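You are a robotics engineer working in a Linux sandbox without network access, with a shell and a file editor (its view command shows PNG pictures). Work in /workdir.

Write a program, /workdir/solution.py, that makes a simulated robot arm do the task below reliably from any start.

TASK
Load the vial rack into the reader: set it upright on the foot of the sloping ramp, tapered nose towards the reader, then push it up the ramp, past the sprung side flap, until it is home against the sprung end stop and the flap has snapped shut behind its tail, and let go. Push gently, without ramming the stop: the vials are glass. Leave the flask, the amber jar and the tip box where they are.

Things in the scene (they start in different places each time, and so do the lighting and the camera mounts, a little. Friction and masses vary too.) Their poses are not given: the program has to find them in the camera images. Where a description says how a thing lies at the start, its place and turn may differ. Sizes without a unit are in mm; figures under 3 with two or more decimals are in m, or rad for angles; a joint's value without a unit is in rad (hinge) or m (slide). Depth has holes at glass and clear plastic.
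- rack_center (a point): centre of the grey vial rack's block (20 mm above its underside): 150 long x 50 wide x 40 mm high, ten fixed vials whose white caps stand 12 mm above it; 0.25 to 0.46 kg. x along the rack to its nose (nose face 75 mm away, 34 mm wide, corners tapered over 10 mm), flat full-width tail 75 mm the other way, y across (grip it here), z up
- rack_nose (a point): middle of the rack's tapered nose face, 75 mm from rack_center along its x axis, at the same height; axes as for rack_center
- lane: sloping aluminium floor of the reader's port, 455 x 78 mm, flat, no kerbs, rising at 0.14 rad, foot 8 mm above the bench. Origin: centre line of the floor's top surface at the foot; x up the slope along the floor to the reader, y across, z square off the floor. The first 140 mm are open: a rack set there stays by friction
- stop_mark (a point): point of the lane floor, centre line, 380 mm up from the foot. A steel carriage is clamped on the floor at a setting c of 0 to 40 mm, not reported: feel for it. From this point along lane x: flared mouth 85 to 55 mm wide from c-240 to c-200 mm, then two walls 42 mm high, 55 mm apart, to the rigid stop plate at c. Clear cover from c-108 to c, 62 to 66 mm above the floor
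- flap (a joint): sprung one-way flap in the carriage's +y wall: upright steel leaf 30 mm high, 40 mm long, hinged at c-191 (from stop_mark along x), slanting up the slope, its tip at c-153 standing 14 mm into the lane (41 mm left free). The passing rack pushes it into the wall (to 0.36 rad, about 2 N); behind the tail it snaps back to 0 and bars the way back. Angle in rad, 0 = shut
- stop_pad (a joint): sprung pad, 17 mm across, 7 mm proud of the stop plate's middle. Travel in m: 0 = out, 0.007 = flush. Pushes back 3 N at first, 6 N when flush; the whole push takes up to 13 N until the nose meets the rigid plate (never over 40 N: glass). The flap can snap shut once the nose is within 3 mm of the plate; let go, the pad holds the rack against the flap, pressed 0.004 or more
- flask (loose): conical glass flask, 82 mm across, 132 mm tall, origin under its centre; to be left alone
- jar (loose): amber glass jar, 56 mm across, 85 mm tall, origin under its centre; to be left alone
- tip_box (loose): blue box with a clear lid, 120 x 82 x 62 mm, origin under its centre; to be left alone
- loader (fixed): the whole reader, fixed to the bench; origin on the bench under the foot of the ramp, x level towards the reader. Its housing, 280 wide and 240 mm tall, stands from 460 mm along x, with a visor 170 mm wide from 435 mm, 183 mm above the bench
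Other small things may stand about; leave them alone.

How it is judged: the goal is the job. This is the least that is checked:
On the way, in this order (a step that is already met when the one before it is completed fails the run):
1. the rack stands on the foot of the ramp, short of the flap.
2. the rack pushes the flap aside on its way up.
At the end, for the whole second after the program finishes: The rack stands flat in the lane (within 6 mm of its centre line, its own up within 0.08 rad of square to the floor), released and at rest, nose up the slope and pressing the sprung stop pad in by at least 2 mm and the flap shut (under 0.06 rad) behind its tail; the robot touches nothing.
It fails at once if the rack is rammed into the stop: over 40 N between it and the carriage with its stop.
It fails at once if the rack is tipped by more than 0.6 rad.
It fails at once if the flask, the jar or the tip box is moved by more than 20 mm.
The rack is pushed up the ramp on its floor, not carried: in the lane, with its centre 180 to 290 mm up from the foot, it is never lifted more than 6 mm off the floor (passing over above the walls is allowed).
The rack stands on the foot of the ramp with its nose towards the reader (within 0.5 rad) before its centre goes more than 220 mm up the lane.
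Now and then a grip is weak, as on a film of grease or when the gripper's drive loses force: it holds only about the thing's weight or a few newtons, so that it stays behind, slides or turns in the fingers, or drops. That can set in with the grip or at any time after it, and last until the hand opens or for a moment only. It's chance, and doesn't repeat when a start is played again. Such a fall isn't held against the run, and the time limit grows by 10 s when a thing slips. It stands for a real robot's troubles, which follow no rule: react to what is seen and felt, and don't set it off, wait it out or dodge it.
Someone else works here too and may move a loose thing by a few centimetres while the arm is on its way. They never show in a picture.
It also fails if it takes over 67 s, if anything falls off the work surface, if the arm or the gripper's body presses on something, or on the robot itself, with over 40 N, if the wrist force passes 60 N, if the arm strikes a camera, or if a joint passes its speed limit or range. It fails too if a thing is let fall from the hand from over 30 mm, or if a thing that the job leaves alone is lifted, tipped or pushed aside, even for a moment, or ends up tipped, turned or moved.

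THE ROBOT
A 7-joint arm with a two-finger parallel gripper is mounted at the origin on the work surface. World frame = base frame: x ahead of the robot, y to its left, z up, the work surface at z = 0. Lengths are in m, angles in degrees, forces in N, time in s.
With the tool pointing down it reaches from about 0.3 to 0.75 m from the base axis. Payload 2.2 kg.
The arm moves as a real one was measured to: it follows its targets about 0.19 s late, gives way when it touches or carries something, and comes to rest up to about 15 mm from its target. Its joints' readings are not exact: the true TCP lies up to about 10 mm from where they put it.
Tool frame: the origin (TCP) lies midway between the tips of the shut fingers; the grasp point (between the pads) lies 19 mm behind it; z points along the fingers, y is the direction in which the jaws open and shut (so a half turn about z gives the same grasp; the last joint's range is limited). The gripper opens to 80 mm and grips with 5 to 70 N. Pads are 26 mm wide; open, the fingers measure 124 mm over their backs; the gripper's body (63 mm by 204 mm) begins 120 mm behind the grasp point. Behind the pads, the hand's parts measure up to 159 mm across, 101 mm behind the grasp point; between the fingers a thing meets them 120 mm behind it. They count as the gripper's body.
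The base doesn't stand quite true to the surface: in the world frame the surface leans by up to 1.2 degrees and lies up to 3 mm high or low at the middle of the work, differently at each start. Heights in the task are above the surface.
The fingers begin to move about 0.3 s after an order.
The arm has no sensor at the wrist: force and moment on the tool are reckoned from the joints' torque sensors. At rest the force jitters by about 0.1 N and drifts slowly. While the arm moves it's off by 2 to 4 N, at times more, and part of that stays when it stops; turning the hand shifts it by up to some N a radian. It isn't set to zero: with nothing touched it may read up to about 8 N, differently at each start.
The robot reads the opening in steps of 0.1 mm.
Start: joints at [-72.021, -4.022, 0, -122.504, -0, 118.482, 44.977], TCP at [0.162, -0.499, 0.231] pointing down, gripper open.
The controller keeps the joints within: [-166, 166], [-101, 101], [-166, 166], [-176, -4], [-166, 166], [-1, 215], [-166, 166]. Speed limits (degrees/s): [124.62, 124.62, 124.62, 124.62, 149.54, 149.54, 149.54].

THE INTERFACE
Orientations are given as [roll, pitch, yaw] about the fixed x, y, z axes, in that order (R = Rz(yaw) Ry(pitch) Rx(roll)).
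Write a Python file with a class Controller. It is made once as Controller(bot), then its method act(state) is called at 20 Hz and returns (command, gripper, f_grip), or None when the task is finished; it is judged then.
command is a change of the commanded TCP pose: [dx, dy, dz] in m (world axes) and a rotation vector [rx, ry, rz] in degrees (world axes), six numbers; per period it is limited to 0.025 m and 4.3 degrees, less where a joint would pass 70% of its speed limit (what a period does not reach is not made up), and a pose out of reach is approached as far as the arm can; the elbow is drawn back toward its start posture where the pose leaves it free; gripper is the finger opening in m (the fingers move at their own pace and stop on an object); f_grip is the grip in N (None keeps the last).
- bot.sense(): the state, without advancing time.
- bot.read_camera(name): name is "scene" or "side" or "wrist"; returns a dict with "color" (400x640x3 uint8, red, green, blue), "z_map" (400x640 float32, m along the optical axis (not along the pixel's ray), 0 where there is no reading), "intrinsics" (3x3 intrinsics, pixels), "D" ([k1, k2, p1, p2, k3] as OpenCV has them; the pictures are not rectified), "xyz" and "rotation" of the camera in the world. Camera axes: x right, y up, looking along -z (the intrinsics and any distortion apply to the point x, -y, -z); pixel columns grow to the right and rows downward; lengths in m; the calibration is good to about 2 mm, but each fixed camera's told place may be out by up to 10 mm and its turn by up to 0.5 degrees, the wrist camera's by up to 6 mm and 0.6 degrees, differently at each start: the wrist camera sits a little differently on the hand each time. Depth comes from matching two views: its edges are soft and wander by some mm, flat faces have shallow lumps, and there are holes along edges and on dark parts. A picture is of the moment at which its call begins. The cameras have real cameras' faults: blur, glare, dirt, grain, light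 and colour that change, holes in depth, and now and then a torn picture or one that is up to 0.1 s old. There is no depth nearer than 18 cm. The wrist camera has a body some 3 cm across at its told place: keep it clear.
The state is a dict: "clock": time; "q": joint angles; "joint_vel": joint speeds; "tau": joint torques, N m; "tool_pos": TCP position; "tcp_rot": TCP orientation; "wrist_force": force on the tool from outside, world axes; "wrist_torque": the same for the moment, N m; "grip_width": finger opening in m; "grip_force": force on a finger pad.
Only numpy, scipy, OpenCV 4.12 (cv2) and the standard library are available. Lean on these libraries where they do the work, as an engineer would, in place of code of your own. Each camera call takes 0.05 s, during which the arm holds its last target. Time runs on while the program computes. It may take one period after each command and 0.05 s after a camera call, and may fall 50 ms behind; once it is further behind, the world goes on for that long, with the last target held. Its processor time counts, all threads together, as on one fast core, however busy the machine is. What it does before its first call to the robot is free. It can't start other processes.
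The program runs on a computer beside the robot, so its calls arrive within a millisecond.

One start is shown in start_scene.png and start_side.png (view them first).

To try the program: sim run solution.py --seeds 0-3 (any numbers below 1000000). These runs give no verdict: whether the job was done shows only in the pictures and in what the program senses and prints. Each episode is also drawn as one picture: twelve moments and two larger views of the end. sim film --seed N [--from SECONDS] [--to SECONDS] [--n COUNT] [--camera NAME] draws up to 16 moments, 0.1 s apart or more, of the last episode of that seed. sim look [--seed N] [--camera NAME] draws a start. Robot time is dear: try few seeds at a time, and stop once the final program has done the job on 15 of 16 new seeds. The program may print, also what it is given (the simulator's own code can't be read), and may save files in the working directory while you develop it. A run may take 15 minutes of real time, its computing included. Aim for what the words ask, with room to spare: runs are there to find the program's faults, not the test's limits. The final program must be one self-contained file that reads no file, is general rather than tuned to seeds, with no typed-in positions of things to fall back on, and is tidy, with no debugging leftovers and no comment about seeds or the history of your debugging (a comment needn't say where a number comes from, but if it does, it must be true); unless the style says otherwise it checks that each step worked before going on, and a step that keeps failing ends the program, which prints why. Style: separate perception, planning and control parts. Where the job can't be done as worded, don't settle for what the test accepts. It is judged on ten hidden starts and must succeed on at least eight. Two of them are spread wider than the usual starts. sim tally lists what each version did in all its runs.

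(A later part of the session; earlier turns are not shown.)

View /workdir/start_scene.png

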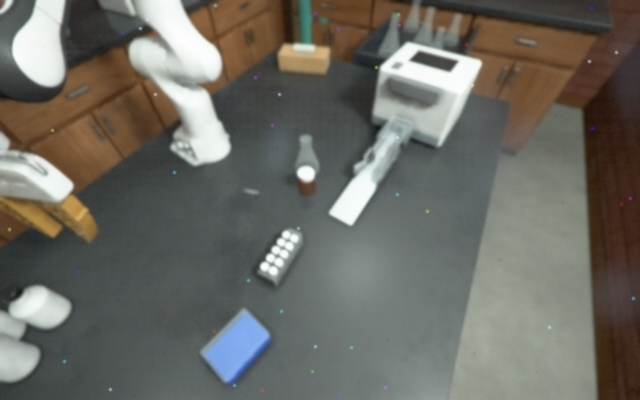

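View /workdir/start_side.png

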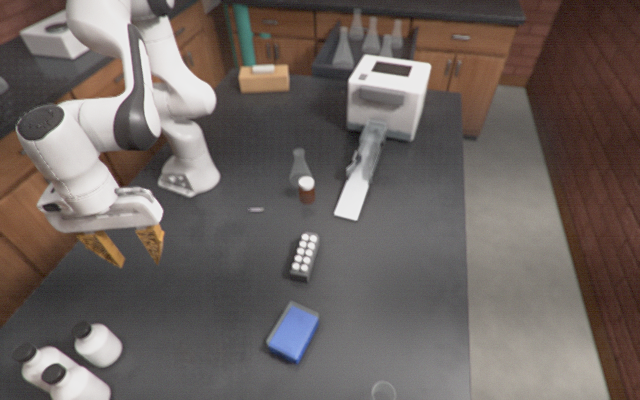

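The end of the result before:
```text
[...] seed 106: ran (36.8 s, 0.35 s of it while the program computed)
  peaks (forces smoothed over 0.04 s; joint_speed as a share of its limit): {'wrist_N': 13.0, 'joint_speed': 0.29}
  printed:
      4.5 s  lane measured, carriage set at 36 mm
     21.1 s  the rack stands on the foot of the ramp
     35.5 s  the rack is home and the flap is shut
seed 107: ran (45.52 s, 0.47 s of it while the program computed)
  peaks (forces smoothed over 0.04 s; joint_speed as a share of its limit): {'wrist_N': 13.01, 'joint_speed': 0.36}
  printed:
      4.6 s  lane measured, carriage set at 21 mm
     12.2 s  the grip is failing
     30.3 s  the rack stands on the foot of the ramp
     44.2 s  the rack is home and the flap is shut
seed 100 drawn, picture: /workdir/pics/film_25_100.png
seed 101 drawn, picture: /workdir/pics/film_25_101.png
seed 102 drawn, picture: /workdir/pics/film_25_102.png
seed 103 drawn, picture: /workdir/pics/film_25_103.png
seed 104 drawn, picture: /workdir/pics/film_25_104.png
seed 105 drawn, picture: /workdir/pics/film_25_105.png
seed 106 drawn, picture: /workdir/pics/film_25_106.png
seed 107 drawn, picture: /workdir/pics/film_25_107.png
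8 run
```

```bash
cd /workdir; sim run solution.py --seeds 108-115; sim tally | tail -3; cat > mont.py <<'E'
import cv2,glob,numpy as np
for n,r in (('m0',range(100,108)),('m1',range(108,116))):
    im=[]
    for s in r:
        i=cv2.imread(glob.glob(f'pics/film_*_{s}.png')[0])[675:]; i=cv2.resize(i,None,fx=.75,fy=.75,interpolation=cv2.INTER_AREA); cv2.putText(i,str(s),(5,50),0,1,(0,0,255),2); im.append(i)
    cv2.imwrite(n+'.png',np.vstack([np.hstack(im[k:k+2]) for k in range(0,8,2)]))
E
python3 mont.py
```

View /workdir/m0.png

View /workdir/m1.png

View /workdir/pics/film_25_107.png

```text
seed 108: ran (38.38 s, 0.33 s of it while the program computed)
  peaks (forces smoothed over 0.04 s; joint_speed as a share of its limit): {'wrist_N': 13.23, 'joint_speed': 0.34}; upsets: ['rack was moved 27 mm at 5.9 s']
  printed:
      4.5 s  lane measured, carriage set at 10 mm
     23.7 s  the rack stands on the foot of the ramp
     37.0 s  the rack is home and the flap is shut
seed 109: ran (35.38 s, 0.38 s of it while the program computed)
  peaks (forces smoothed over 0.04 s; joint_speed as a share of its limit): {'wrist_N': 14.88, 'joint_speed': 0.34}
  printed:
      4.6 s  lane measured, carriage set at 24 mm
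     20.2 s  the rack stands on the foot of the ramp
     34.0 s  the rack is home and the flap is shut
seed 110: ran (34.87 s, 0.32 s of it while the program computed)
  peaks (forces smoothed over 0.04 s; joint_speed as a share of its limit): {'wrist_N': 14.08, 'joint_speed': 0.33}
  printed:
      4.5 s  lane measured, carriage set at 2 mm
     19.4 s  the rack stands on the foot of the ramp
     33.5 s  the rack is home and the flap is shut
seed 111: ran (33.98 s, 0.28 s of it while the program computed)
  peaks (forces smoothed over 0.04 s; joint_speed as a share of its limit): {'wrist_N': 13.31, 'joint_speed': 0.31}
  printed:
      3.7 s  lane measured, carriage set at 32 mm
     18.7 s  the rack stands on the foot of the ramp
     32.6 s  the rack is home and the flap is shut
seed 112: ran (44.91 s, 0.51 s of it while the program computed)
  peaks (forces smoothed over 0.04 s; joint_speed as a share of its limit): {'wrist_N': 13.37, 'joint_speed': 0.33}
  printed:
      4.4 s  lane measured, carriage set at 3 mm
     12.4 s  the grip is failing
     29.9 s  the rack stands on the foot of the ramp
     43.6 s  the rack is home and the flap is shut
seed 113: ran (37.3 s, 0.3 s of it while the program computed)
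  peaks (forces smoothed over 0.04 s; joint_speed as a share of its limit): {'wrist_N': 14.14, 'joint_speed': 0.33}
  printed:
      4.5 s  lane measured, carriage set at 19 mm
     21.9 s  the rack stands on the foot of the ramp
     36.0 s  the rack is home and the flap is shut
seed 114: ran (36.83 s, 0.33 s of it while the program computed)
  peaks (forces smoothed over 0.04 s; joint_speed as a share of its limit): {'wrist_N': 13.09, 'joint_speed': 0.31}
  printed:
      4.5 s  lane measured, carriage set at 23 mm
     21.5 s  the rack stands on the foot of the ramp
     35.5 s  the rack is home and the flap is shut
seed 115: ran (35.94 s, 0.39 s of it while the program computed)
  peaks (forces smoothed over 0.04 s; joint_speed as a share of its limit): {'wrist_N': 13.23, 'joint_speed': 0.32}
  printed:
      4.6 s  lane measured, carriage set at 0 mm
     21.1 s  the rack stands on the foot of the ramp
     34.6 s  the rack is home and the flap is shut
seed 108 drawn, picture: /workdir/pics/film_33_108.png
seed 109 drawn, picture: /workdir/pics/film_33_109.png
seed 110 drawn, picture: /workdir/pics/film_33_110.png
seed 111 drawn, picture: /workdir/pics/film_33_111.png
seed 112 drawn, picture: /workdir/pics/film_33_112.png
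seed 113 drawn, picture: /workdir/pics/film_33_113.png
seed 114 drawn, picture: /workdir/pics/film_33_114.png
seed 115 drawn, picture: /workdir/pics/film_33_115.png
8 run
version 7, dev2.py: 2 runs, on seeds 13-14; peak wrist force 14 N, highest fall 17 mm, largest shift of a thing to be left alone 0 mm
version 8, dev2.py: 2 runs, on seeds 15-16; peak wrist force 15 N, highest fall 1 mm, largest shift of a thing to be left alone 0 mm
version 9, solution.py as it stands: 16 runs, on seeds 100-115; peak wrist force 16 N, highest fall 1 mm, largest shift of a thing to be left alone 4 mm
```

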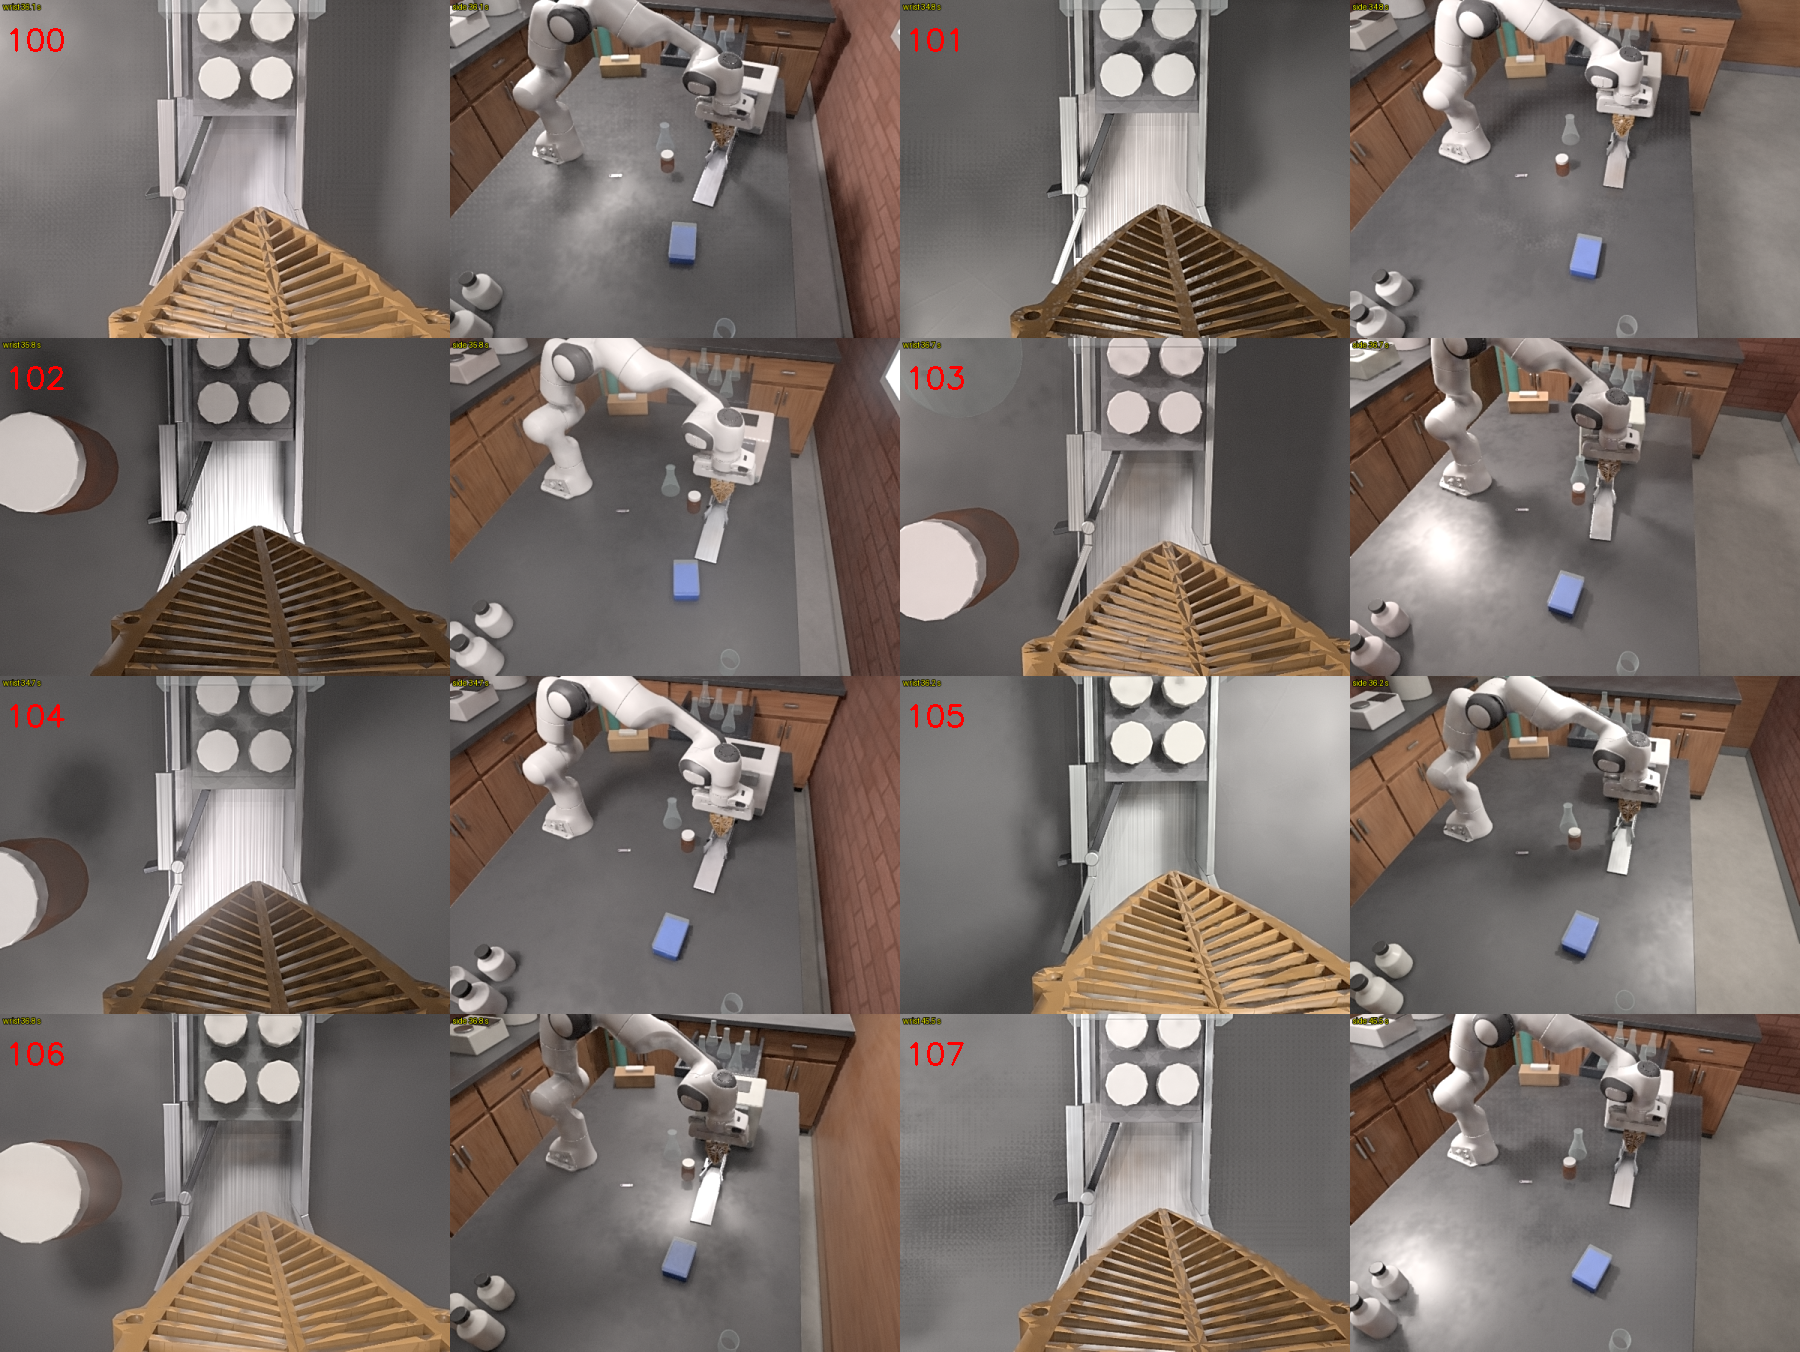

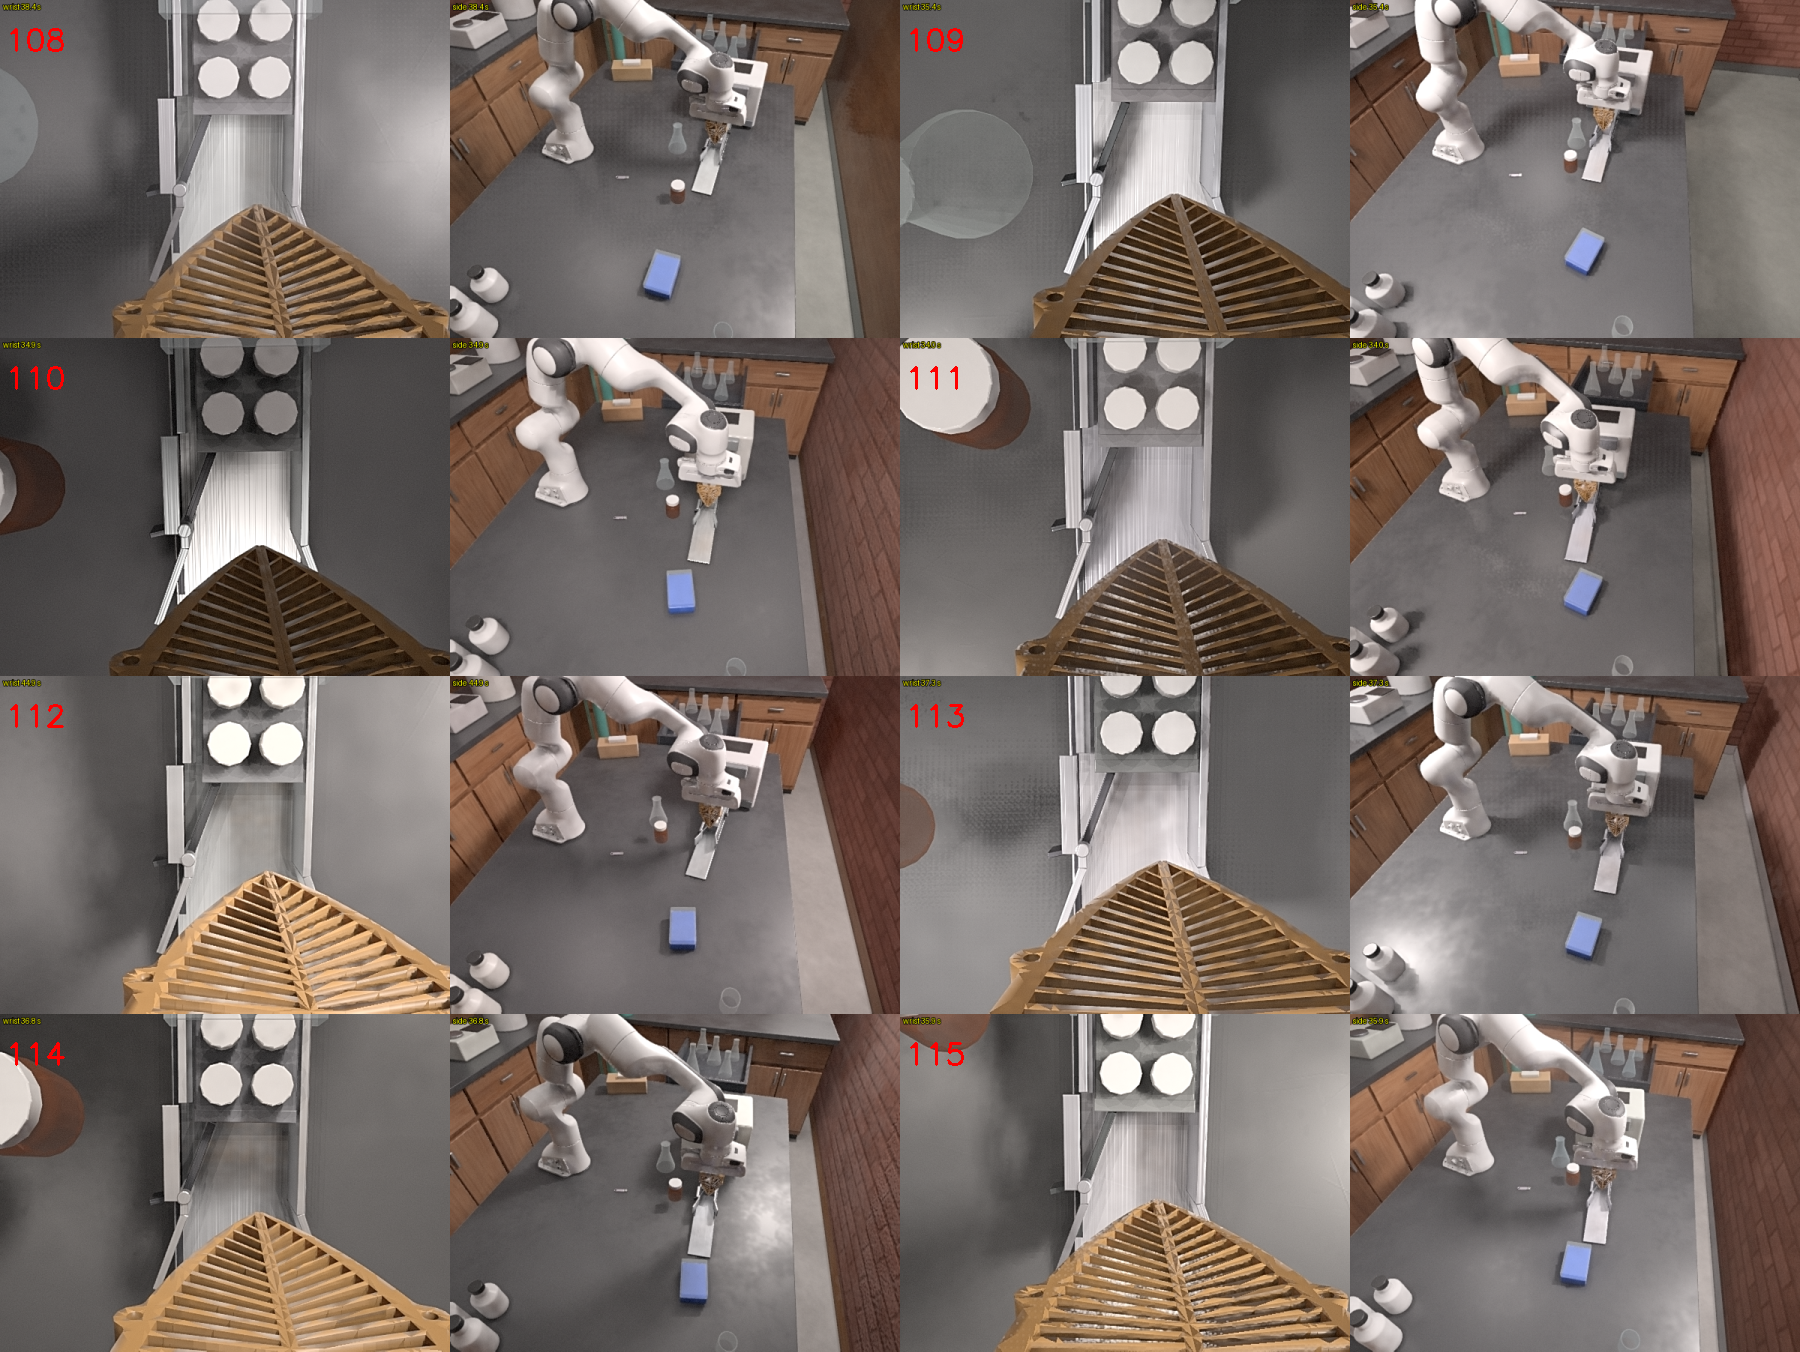

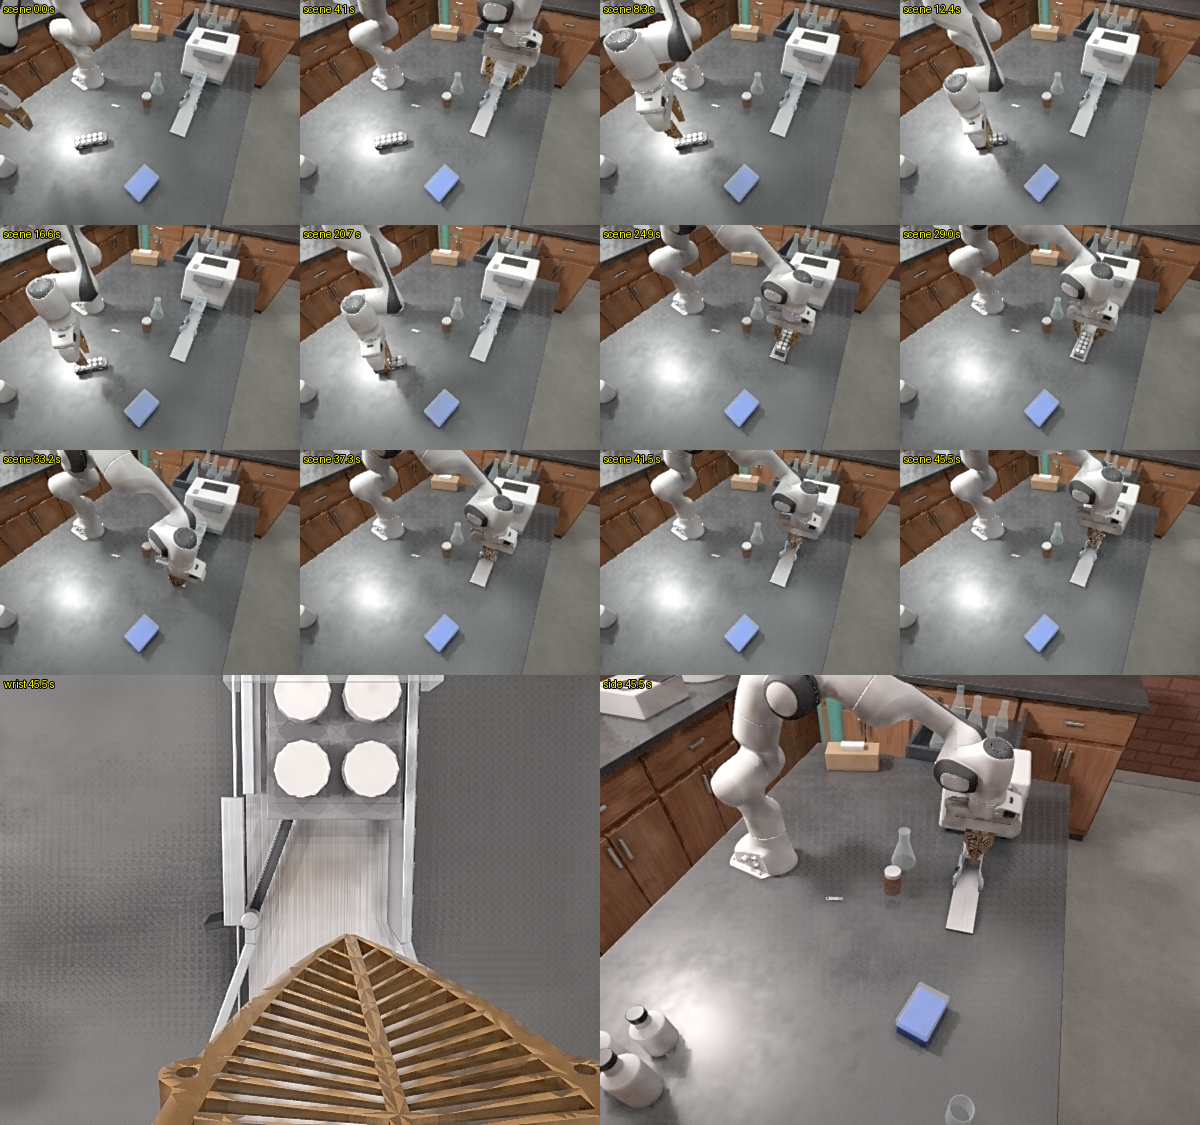

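```bash
cd /workdir; python3 - <<'E'
import cv2,glob,numpy as np
for s in range(100,116):
    i=cv2.imread(glob.glob(f'pics/film_*_{s}.png')[0]).astype(float); out=[]
    for k in (0,11):
        t=i[k//4*225:k//4*225+225,k%4*300:k%4*300+300]; w=np.clip(t[...,0]-t[...,2]-35,0,15); w[:100]=0
        m=cv2.moments(w); out.append(np.array([m['m10'],m['m01']])/m['m00'])
    print(s,(out[1]-out[0]).round(2))
E
sim film --seed 114 --from 21.5 --to 25.5 --n 12 --camera scene
```

View /workdir/pics/film_33_114.png

```text
100 [ 0.27 -0.1 ]
101 [ 0.02 -0.01]
102 [-0.26 -0.03]
103 [ 0.34 -0.12]
104 [-0.01 -0.03]
105 [0.01 0.03]
106 [-0.71  0.79]
107 [-0.02  0.13]
108 [0.01 0.06]
109 [-0.06 -0.08]
110 [-0.04  0.  ]
111 [-0.06  0.03]
112 [-0.    0.04]
113 [-0.08  0.23]
114 [0.1  0.98]
115 [0.02 0.07]
picture: /workdir/pics/part_1_114.png
```

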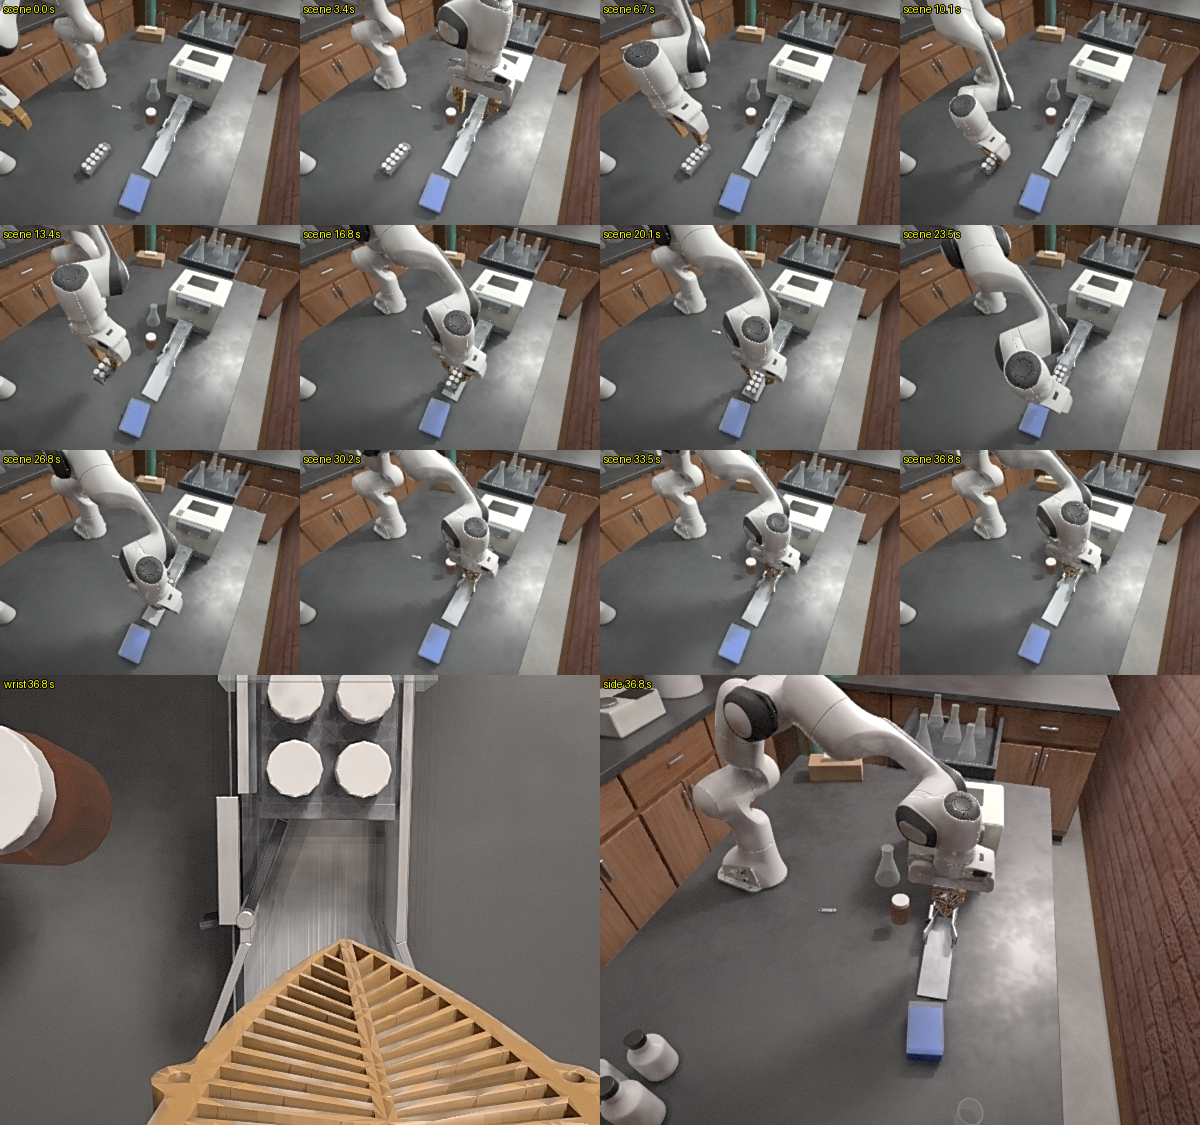

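```bash
cd /workdir; python3 - <<'E'
import cv2,glob,numpy as np
rows=[]
for s,(x,y) in ((114,(135,192)),(106,None and 0 or (0,0))):
    i=cv2.imread(glob.glob(f'pics/film_*_{s}.png')[0]); T=[i[k//4*225:k//4*225+225,k%4*300:k%4*300+300] for k in range(12)]
    w=np.clip(T[0][...,0].astype(float)-T[0][...,2]-35,0,15); w[:100]=0; m=cv2.moments(w); x,y=int(m['m10']/m['m00']),min(int(m['m01']/m['m00']),194)
    C=[cv2.resize(t[y-30:y+30,x-30:x+30],None,fx=5,fy=5,interpolation=cv2.INTER_CUBIC) for t in T]
    for c in C: c[::50]=(0,0,255); c[:,::50]=(0,0,255)
    rows+=[np.hstack(C[:6]),np.hstack(C[6:])]
cv2.imwrite('m.png',np.vstack(rows))
E
```

View /workdir/m.png

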